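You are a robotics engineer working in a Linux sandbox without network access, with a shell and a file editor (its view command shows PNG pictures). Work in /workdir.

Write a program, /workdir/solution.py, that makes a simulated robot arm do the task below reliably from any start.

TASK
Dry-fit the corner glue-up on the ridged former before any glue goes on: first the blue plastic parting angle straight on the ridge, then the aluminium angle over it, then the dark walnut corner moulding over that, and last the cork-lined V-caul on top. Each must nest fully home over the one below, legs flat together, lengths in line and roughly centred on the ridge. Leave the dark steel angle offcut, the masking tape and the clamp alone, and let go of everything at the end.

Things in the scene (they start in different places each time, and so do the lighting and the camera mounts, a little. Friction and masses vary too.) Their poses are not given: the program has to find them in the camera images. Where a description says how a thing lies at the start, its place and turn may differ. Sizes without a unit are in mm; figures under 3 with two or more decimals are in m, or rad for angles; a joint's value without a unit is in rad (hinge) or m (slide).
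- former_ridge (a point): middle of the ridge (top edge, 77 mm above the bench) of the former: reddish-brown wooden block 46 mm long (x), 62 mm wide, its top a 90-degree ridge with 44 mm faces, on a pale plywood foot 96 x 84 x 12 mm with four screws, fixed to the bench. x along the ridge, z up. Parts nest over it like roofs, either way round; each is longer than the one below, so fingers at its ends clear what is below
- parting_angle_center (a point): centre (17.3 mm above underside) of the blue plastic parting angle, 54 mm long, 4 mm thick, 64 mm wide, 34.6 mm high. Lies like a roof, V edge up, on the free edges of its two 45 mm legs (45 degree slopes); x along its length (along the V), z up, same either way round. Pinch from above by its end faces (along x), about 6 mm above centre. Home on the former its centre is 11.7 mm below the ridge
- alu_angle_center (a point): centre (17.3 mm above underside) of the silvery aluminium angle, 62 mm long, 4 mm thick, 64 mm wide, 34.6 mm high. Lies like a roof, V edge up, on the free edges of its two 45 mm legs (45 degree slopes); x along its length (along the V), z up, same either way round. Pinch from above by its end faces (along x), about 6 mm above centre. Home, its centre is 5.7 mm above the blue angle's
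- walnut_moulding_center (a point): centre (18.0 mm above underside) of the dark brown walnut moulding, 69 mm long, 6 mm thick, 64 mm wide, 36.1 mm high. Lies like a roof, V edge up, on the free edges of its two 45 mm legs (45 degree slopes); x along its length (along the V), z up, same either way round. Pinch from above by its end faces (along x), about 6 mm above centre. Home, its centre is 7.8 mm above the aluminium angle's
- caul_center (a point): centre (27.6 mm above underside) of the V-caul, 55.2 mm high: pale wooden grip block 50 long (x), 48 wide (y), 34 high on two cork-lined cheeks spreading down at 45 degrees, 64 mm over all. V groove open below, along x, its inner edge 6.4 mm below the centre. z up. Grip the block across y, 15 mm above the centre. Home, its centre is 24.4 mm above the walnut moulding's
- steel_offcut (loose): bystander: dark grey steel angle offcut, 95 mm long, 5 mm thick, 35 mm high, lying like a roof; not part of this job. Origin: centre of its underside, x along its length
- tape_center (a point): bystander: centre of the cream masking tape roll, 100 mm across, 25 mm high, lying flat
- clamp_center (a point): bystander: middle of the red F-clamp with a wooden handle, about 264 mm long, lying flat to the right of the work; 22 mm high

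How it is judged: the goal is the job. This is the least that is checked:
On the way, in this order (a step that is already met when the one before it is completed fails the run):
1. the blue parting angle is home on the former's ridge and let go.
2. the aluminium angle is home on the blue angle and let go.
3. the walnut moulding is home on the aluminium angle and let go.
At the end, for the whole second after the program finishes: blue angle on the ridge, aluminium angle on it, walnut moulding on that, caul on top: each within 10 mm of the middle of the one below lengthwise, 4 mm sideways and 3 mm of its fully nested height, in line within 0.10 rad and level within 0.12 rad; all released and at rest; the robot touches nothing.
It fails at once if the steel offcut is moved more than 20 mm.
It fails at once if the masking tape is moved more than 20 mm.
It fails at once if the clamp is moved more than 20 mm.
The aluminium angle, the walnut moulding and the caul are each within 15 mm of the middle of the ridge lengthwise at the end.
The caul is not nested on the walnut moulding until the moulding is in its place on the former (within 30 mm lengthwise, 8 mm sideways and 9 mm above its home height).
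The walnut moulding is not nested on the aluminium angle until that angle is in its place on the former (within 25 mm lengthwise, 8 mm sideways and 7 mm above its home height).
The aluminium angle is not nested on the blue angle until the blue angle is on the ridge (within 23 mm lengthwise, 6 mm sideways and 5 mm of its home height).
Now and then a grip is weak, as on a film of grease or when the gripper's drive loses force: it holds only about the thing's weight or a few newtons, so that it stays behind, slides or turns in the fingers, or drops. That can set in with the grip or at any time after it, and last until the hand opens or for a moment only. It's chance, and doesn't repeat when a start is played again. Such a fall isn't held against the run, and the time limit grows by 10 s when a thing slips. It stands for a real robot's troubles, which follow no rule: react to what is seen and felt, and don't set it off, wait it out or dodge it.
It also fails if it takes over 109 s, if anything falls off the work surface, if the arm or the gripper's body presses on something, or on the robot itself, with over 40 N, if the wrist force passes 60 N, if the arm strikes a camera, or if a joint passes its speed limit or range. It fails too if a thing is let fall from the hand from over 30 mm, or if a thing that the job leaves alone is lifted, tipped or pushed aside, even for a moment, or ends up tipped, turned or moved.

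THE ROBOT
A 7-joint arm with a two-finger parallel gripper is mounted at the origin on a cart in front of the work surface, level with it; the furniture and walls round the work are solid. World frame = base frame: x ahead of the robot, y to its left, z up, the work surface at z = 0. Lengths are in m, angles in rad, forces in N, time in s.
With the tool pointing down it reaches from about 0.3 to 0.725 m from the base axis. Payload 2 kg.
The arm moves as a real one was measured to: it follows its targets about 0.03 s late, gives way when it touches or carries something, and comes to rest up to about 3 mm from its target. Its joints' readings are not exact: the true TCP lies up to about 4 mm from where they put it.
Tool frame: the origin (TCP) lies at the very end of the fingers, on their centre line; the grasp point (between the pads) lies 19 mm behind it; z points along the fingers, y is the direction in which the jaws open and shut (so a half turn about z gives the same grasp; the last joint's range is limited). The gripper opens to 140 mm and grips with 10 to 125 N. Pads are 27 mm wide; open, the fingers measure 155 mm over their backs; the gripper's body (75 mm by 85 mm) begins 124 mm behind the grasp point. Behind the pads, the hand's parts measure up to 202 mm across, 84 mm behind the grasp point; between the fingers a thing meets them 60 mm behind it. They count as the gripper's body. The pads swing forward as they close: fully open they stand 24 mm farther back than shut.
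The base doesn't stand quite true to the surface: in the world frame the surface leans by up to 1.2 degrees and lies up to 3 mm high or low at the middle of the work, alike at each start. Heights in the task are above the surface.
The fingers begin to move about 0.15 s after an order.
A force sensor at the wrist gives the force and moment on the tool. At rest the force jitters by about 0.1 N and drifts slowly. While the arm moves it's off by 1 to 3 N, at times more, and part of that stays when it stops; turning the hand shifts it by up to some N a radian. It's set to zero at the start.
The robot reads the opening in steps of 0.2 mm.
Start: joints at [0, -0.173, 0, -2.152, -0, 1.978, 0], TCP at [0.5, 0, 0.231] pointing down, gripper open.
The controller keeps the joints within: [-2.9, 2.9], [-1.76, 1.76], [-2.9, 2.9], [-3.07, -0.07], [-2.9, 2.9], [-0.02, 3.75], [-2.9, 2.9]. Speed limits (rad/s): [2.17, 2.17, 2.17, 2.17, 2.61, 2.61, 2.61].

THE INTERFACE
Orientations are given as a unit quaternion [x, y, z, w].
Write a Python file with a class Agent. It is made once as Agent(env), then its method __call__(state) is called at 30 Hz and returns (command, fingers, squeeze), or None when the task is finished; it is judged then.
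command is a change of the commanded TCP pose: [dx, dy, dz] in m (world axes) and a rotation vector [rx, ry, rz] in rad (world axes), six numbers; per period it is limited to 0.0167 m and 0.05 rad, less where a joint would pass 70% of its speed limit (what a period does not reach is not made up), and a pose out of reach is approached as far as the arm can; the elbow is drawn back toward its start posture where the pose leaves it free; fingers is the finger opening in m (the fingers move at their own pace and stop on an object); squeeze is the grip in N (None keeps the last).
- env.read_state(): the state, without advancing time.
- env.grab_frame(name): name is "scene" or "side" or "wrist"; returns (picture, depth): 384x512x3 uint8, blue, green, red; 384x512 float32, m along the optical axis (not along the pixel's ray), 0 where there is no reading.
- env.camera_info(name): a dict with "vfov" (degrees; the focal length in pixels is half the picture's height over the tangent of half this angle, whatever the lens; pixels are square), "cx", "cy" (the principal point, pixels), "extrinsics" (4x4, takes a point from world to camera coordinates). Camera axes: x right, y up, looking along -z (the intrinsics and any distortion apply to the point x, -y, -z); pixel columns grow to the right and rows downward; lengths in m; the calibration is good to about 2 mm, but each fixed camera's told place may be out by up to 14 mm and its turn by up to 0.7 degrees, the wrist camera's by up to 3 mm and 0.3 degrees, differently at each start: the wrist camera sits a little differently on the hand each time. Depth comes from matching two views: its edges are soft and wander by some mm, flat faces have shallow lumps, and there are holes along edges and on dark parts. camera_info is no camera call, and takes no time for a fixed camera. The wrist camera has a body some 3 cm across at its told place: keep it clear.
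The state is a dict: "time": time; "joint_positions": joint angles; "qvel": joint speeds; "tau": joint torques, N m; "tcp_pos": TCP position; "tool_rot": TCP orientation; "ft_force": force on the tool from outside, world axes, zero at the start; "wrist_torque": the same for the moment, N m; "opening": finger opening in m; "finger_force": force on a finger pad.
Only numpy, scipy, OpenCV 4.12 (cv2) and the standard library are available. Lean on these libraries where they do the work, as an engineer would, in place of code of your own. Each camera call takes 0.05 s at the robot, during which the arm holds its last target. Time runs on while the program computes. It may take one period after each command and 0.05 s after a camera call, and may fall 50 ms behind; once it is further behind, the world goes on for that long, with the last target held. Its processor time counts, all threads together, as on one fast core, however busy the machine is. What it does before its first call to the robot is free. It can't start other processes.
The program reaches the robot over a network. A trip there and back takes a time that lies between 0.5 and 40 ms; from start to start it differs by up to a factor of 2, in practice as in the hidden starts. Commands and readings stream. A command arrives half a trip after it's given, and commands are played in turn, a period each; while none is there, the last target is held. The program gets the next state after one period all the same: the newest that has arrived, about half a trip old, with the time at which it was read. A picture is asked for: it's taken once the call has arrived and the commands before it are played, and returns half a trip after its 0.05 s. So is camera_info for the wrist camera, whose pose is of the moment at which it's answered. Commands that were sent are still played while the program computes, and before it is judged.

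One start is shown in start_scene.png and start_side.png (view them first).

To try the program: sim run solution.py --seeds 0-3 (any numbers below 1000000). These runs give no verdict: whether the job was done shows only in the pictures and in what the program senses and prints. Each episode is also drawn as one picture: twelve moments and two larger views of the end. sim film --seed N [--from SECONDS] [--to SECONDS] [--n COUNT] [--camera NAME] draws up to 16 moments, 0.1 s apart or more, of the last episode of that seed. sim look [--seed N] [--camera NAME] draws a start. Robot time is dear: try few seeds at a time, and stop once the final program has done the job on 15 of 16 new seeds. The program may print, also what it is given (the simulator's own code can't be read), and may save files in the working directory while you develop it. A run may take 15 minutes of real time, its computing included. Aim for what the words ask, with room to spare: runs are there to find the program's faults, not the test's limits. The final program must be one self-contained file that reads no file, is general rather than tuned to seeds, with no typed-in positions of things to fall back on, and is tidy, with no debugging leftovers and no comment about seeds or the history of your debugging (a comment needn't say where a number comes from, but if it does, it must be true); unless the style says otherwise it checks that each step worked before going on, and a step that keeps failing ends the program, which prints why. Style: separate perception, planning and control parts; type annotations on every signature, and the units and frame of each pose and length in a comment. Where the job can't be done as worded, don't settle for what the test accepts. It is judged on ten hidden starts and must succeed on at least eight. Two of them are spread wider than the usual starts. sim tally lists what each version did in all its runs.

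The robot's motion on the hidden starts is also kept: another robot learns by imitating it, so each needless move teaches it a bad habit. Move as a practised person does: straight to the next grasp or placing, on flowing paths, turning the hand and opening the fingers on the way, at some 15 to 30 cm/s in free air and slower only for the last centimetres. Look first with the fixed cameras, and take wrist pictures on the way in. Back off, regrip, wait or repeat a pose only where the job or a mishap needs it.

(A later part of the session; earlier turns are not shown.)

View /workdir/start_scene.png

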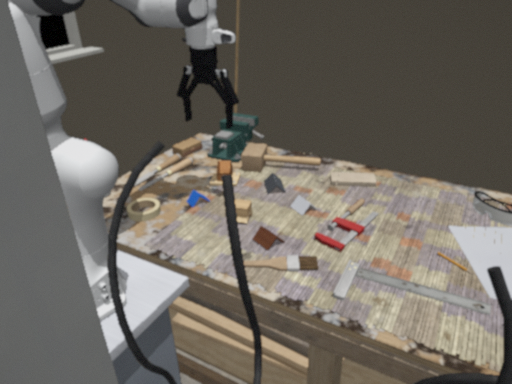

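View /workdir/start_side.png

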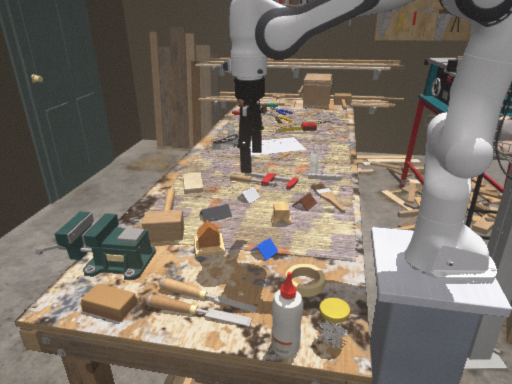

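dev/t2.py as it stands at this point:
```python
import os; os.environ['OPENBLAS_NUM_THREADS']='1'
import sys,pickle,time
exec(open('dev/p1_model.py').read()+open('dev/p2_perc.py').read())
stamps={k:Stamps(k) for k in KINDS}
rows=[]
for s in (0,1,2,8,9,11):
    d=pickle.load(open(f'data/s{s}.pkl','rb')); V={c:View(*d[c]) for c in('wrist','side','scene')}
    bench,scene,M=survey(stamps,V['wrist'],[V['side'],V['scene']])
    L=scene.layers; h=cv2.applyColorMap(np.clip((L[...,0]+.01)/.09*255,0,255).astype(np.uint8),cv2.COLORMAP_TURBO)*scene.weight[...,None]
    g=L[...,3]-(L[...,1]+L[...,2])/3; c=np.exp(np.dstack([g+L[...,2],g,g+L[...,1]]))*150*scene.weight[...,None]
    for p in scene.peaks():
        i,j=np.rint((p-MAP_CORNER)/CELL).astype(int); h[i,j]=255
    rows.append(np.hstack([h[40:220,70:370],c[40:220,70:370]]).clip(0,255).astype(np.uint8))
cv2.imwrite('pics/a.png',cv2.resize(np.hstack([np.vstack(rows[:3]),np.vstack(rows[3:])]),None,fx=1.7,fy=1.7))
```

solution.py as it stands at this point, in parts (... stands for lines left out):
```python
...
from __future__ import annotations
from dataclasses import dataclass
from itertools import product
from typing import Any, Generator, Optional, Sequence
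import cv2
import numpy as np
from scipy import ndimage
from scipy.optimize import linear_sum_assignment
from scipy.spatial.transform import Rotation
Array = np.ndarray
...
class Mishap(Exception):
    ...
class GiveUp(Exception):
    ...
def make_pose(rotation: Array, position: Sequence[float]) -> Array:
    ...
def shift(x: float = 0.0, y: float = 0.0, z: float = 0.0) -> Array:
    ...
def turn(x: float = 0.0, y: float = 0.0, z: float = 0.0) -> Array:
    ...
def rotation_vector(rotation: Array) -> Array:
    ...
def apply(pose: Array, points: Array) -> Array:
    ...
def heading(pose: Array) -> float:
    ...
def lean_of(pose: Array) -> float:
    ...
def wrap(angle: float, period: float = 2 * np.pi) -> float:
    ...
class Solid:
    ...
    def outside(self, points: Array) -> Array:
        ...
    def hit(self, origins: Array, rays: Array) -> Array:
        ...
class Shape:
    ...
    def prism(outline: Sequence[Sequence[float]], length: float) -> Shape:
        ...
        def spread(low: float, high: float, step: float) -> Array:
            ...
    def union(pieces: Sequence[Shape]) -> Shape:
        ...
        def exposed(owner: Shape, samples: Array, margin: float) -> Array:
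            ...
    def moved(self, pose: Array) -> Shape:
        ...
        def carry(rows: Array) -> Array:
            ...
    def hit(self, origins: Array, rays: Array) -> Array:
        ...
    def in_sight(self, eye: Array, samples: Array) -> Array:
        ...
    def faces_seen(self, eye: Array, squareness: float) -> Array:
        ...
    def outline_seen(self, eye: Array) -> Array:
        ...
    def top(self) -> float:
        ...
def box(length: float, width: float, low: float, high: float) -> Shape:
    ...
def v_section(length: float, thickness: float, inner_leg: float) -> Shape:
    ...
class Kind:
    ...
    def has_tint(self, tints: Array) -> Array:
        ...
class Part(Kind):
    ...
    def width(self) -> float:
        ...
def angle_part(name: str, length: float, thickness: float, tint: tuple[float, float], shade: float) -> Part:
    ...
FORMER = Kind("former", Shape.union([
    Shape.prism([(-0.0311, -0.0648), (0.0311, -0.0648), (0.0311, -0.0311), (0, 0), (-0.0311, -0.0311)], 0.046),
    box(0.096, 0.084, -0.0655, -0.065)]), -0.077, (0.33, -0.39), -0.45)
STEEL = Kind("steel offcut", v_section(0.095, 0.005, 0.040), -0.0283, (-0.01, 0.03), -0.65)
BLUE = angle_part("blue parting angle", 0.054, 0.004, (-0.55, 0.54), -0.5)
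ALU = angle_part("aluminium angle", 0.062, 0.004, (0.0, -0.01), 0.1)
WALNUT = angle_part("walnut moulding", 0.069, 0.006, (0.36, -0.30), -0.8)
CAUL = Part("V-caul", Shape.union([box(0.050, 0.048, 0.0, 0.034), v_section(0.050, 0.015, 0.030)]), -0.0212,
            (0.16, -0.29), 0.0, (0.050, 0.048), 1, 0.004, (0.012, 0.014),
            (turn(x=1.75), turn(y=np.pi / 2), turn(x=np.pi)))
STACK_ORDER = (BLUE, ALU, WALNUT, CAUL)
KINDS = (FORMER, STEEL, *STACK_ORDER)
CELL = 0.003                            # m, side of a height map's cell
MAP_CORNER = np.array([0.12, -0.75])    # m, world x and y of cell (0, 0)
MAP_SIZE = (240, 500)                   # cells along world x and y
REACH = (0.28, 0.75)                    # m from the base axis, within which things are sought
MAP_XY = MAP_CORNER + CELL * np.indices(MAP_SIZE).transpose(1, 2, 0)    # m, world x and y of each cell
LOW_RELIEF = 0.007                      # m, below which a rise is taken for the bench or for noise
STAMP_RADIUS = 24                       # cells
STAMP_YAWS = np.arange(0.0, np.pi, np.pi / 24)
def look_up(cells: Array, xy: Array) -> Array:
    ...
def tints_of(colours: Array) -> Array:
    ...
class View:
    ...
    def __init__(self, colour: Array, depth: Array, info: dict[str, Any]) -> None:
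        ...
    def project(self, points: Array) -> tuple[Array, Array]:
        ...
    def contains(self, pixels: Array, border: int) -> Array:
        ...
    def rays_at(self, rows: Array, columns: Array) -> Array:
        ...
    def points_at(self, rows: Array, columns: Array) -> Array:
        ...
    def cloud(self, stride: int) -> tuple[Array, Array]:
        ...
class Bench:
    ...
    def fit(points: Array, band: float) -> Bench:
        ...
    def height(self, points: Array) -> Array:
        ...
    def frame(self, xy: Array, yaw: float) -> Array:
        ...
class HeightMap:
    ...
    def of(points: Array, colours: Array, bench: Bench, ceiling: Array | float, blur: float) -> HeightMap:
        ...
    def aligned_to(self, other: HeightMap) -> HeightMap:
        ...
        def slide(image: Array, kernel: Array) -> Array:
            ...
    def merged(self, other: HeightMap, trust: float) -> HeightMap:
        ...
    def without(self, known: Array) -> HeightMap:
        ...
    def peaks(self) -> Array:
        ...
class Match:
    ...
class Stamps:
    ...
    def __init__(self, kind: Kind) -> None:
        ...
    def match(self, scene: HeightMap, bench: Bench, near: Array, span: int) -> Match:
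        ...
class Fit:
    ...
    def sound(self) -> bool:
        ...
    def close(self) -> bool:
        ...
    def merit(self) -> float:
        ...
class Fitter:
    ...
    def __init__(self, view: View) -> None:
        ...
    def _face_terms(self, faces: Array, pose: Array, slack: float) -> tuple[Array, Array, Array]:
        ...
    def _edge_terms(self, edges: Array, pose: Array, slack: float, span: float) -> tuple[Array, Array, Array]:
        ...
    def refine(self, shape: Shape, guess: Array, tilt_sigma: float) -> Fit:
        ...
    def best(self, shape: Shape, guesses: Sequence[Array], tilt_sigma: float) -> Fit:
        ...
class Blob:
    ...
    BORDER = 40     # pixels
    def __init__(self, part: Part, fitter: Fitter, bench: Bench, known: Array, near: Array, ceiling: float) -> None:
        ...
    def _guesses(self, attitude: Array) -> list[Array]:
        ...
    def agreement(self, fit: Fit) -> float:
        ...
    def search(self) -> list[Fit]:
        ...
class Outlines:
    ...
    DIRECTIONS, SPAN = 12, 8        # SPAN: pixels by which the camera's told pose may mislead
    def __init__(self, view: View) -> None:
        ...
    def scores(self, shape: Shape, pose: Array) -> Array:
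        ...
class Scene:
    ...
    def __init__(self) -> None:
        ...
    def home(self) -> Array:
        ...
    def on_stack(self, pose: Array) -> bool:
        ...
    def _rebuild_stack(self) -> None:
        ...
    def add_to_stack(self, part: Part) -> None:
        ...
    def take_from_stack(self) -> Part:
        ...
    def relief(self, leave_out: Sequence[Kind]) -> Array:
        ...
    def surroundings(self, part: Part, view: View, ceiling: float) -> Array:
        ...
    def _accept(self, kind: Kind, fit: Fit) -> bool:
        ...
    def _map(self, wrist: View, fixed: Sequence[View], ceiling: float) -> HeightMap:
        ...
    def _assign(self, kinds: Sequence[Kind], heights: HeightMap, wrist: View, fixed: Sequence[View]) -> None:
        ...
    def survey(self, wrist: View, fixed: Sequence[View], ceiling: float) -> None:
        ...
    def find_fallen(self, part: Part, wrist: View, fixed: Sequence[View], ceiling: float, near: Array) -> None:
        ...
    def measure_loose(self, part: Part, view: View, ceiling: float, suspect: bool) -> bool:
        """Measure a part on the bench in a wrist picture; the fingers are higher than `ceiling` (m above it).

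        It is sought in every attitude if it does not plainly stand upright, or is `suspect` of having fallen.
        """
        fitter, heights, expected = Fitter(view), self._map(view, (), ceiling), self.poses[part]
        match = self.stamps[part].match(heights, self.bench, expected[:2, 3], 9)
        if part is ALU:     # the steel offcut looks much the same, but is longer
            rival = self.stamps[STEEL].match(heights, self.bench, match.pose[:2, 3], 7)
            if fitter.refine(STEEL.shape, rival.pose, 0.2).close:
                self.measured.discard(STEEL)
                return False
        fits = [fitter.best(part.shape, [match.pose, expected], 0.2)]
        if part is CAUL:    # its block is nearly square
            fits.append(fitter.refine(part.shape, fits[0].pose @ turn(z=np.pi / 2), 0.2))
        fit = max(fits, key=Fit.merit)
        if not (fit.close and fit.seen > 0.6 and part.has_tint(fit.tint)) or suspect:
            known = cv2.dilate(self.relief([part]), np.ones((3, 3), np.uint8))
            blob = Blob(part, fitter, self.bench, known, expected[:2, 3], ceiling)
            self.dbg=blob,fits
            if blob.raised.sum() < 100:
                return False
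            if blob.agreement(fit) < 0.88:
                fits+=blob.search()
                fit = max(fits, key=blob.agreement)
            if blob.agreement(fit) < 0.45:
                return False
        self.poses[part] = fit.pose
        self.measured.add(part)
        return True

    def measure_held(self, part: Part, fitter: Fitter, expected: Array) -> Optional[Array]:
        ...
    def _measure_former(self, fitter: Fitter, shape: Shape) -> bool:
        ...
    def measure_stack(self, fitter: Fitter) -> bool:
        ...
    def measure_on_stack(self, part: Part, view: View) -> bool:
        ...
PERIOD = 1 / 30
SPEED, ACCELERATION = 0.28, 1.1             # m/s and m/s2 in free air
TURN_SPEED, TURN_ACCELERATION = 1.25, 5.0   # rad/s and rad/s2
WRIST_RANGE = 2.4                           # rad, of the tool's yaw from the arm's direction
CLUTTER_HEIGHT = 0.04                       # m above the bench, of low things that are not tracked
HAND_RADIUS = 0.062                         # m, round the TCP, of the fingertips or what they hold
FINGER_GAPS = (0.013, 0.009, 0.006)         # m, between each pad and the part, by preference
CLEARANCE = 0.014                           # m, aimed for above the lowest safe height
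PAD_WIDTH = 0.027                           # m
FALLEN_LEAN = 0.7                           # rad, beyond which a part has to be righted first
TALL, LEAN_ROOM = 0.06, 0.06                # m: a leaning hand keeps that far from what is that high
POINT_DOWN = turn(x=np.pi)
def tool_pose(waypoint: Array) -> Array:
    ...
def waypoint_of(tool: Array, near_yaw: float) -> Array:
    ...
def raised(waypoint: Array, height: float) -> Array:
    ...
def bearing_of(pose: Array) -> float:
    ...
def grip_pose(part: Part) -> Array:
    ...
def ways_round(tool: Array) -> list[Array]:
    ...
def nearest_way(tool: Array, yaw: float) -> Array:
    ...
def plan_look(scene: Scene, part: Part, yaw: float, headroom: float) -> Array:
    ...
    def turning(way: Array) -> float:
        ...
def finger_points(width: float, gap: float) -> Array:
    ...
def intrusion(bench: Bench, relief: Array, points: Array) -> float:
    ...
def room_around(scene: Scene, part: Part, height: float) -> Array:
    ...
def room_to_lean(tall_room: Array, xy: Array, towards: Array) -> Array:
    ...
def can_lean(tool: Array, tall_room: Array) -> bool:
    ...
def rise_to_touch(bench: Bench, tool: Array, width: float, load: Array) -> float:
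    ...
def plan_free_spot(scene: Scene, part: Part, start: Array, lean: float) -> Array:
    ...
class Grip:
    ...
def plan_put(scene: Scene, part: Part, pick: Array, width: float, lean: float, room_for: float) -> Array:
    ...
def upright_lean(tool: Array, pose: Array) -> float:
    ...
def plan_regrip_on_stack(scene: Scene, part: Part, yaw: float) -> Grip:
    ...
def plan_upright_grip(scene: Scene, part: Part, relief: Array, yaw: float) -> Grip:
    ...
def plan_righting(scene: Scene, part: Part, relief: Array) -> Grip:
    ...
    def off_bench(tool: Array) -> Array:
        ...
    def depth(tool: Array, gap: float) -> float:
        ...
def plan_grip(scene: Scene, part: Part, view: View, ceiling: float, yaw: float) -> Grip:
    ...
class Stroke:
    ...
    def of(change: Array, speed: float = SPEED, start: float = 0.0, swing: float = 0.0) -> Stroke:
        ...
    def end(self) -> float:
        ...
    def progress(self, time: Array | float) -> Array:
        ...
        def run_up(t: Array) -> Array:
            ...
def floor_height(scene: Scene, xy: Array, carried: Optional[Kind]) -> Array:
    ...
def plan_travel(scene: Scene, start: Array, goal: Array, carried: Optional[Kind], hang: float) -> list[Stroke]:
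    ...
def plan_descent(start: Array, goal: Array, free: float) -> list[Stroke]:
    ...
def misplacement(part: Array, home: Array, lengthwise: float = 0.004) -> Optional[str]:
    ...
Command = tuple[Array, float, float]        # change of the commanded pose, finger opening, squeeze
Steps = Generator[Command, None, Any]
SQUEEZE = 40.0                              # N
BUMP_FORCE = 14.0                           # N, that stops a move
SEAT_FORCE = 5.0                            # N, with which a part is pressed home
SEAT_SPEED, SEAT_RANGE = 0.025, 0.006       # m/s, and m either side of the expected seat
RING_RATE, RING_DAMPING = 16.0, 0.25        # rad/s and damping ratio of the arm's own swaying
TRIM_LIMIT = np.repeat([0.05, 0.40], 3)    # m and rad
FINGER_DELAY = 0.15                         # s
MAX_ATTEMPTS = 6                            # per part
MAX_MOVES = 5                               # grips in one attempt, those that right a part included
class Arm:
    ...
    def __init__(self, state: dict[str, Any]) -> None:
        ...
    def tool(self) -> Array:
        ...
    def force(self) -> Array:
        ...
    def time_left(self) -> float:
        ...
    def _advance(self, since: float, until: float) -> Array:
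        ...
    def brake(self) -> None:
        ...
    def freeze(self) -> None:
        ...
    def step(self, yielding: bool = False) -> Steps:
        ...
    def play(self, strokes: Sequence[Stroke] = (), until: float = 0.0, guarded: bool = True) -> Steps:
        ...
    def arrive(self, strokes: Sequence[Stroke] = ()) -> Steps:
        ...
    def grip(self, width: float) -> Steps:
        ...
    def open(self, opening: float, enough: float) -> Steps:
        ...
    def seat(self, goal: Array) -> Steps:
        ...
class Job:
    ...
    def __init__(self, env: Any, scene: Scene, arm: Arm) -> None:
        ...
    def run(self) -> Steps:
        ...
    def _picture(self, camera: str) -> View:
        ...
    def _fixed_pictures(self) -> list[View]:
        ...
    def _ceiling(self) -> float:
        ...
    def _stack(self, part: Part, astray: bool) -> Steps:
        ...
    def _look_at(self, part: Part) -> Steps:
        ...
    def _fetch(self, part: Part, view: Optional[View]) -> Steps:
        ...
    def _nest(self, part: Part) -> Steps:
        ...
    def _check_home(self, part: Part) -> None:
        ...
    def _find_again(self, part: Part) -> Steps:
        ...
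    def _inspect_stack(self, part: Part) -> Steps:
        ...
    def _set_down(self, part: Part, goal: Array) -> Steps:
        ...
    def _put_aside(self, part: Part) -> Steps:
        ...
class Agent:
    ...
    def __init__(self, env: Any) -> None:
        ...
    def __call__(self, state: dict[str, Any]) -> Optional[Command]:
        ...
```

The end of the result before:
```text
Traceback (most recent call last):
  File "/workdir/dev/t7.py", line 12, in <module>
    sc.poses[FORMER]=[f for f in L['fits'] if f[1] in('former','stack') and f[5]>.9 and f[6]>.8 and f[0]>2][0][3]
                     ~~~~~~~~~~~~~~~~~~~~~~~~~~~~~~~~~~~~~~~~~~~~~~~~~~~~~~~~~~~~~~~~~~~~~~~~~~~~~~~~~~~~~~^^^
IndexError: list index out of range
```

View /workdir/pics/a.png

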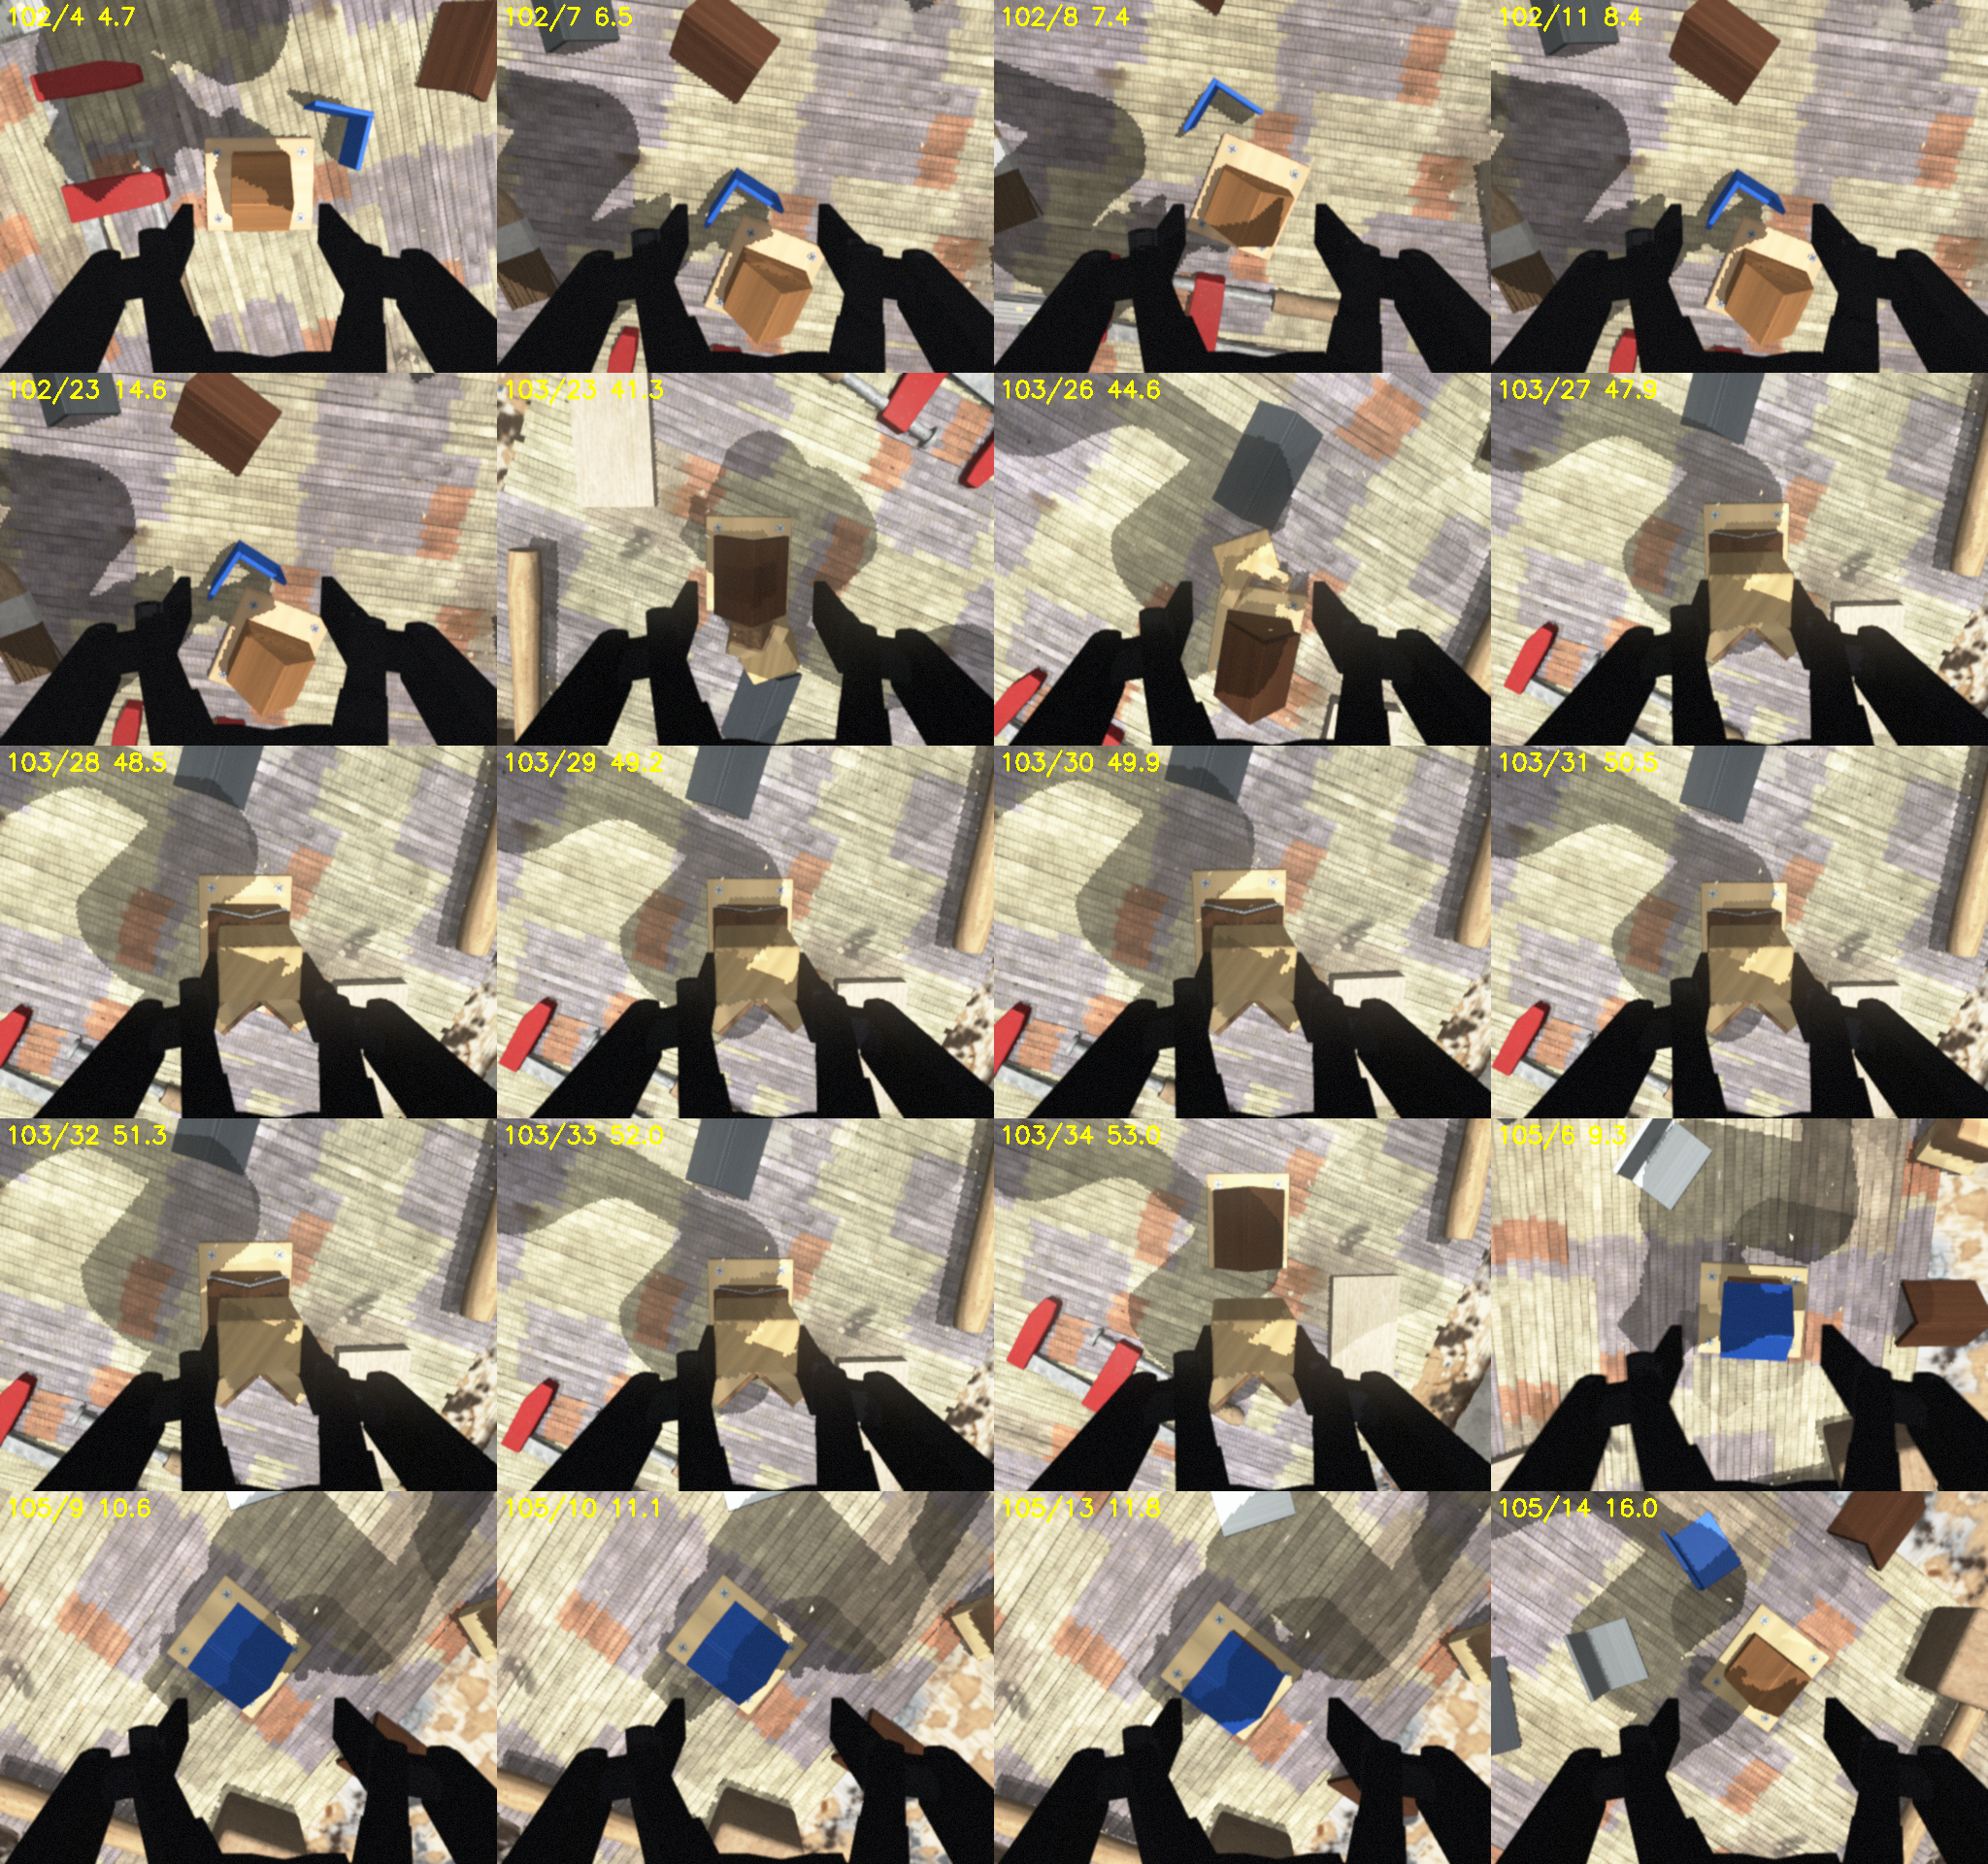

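```bash
cd /workdir; python3 - <<'E'
p=open('dev/p2_perc.py').read()
p=p.replace('''            known = cv2.dilate(self.relief([part]), np.ones((3, 3), np.uint8))
''','''            if np.linalg.norm((self.poses[FORMER] - expected)[:2, 3]) < 0.15:
                self._measure_former(fitter, self.stack)
            known = cv2.dilate(self.relief([part]), np.ones((3, 3), np.uint8))
''')
open('dev/p2_perc.py','w').write(p)
E
cat dev/p1_model.py dev/p2_perc.py dev/p3_plan.py dev/p4_ctl.py > solution.py
sed -i "s/^    sc.poses\[FORMER\]=\(.*\)\[0\]\[3\]/    if nst: sc.poses[FORMER]=\1[0][3]/" dev/t7.py; python3 dev/t7.py
```

View /workdir/pics/a.png

```text
102 blue parting angle found [ 0.525 -0.291]
  4 True 0.23 [ 0.512 -0.28   0.024] 1796
      0.96 [0.959 0.999 0.676] lean 1.60 x_z -1.00 [0.713 1.    1.   ]
      0.49 [0.785 0.737 0.599] lean 1.52 x_z -1.00 [0.62  1.    0.849]
      0.45 [0.669 0.728 0.7  ] lean 1.63 x_z -1.00 [0.769 1.    0.924]
  7 True 0.23 [ 0.511 -0.278  0.018] 1364
      0.50 [0.969 0.999 0.483] lean 1.58 x_z -1.00 [0. 0. 1.]
      0.21 [0.373 0.88  1.   ] lean 2.39 x_z 0.02 [0.458 0.909 0.716]
      0.17 [0.597 0.656 0.483] lean 1.54 x_z -1.00 [0.    0.    0.846]
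  8 True 0.22 [ 0.511 -0.277  0.023] 944
      0.64 [0.956 1.    0.325] lean 1.56 x_z -1.00 [0. 0. 1.]
      0.19 [0.252 0.941 1.   ] lean 2.35 x_z 0.01 [0.639 0.986 0.796]
      0.17 [0.252 0.945 1.   ] lean 2.34 x_z -0.05 [0.556 0.967 0.736]
  11 True 0.22 [ 0.511 -0.279  0.017] 1383
      0.51 [0.982 0.999 0.48 ] lean 1.59 x_z -1.00 [0. 0. 1.]
      0.20 [0.358 0.821 1.   ] lean 2.38 x_z -0.02 [0.5   0.952 0.726]
      0.14 [0.275 0.757 1.   ] lean 2.27 x_z -0.07 [0.648 0.886 0.74 ]
  23 True 0.22 [ 0.511 -0.279  0.018] 1366
      0.54 [0.982 0.992 0.441] lean 1.61 x_z -1.00 [0. 0. 1.]
      0.25 [0.721 0.652 0.39 ] lean 1.57 x_z -1.00 [0.    0.    0.875]
      0.20 [0.39  0.889 1.   ] lean 2.32 x_z -0.03 [0.44  0.892 0.636]
103 walnut moulding found [ 0.651 -0.153]
  18 True 0.24 [ 0.647 -0.149  0.005] 1180
      0.90 [0.992 0.905 1.   ] lean 2.35 x_z 0.01 [0.992 1.    1.   ]
      0.34 [0.975 0.5   1.   ] lean 2.38 x_z 0.01 [0.836 1.    0.704]
      0.11 [0.887 0.798 0.754] lean 1.54 x_z -1.00 [0.    0.    0.634]
  19 True 0.04 [ 0.519 -0.216  0.027] 5095
      0.98 [0.999 0.984 1.   ] lean 0.03 x_z 0.00 [0.986 1.    1.   ]
103 V-caul found [ 0.609 -0.222]
  23 True 0.33 [ 0.618 -0.231  0.032] 3914
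      0.74 [0.836 0.936 1.   ] lean 1.72 x_z -0.97 [0.618 1.    0.949]
      0.34 [0.805 0.911 1.   ] lean 0.22 x_z -0.14 [0.763 0.766 0.603]
      0.30 [0.775 0.914 1.   ] lean 1.70 x_z -0.19 [0.75  0.681 0.615]
  26 True 0.33 [ 0.617 -0.235  0.031] 4036
      0.86 [0.988 0.949 1.   ] lean 1.71 x_z -0.99 [1.    0.978 0.932]
      0.47 [0.884 0.91  1.   ] lean 0.22 x_z -0.21 [0.86  0.805 0.72 ]
      0.28 [0.918 0.714 1.   ] lean 1.75 x_z -0.97 [0.957 0.75  0.559]
105 aluminium angle found [ 0.486 -0.21 ]
  6 True 0.23 [ 0.486 -0.209  0.004] 1485
      1.00 [0.999 0.996 1.   ] lean 2.33 x_z 0.00 [0.849 1.    1.   ]
      0.55 [0.787 0.892 0.697] lean 1.68 x_z -0.99 [0.618 0.773 0.927]
      0.54 [0.811 0.908 0.774] lean 1.51 x_z -1.00 [0.794 0.92  0.776]
  9 False 0.04 [ 0.486 -0.21   0.03 ] 0
      0.00 [1.  0.  0.2] lean 0.05 x_z -0.00 [0.044 0.909 1.   ]
  13 False 0.04 [ 0.486 -0.21   0.03 ] 0
      0.00 [0.999 0.    0.348] lean 0.06 x_z 0.03 [0.107 0.667 0.471]
105 V-caul found [ 0.459 -0.156]
  39 True 0.32 [ 0.459 -0.15   0.024] 4263
      0.89 [1.    0.958 1.   ] lean 1.57 x_z -1.00 [1.    0.978 0.953]
      0.51 [1.    0.881 1.   ] lean 1.57 x_z -1.00 [0.978 0.956 0.61 ]
      0.46 [0.983 0.885 1.   ] lean 0.04 x_z -0.01 [0.903 0.738 0.722]
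  20 True 0.32 [ 0.377 -0.211  0.026] 4217
      0.90 [0.999 0.969 1.   ] lean 1.59 x_z -1.00 [1.    1.    0.927]
      0.49 [0.887 0.923 1.   ] lean 0.02 x_z 0.01 [0.804 0.739 0.818]
      0.47 [0.933 0.876 1.   ] lean 1.59 x_z -1.00 [1.    0.804 0.72 ]
```

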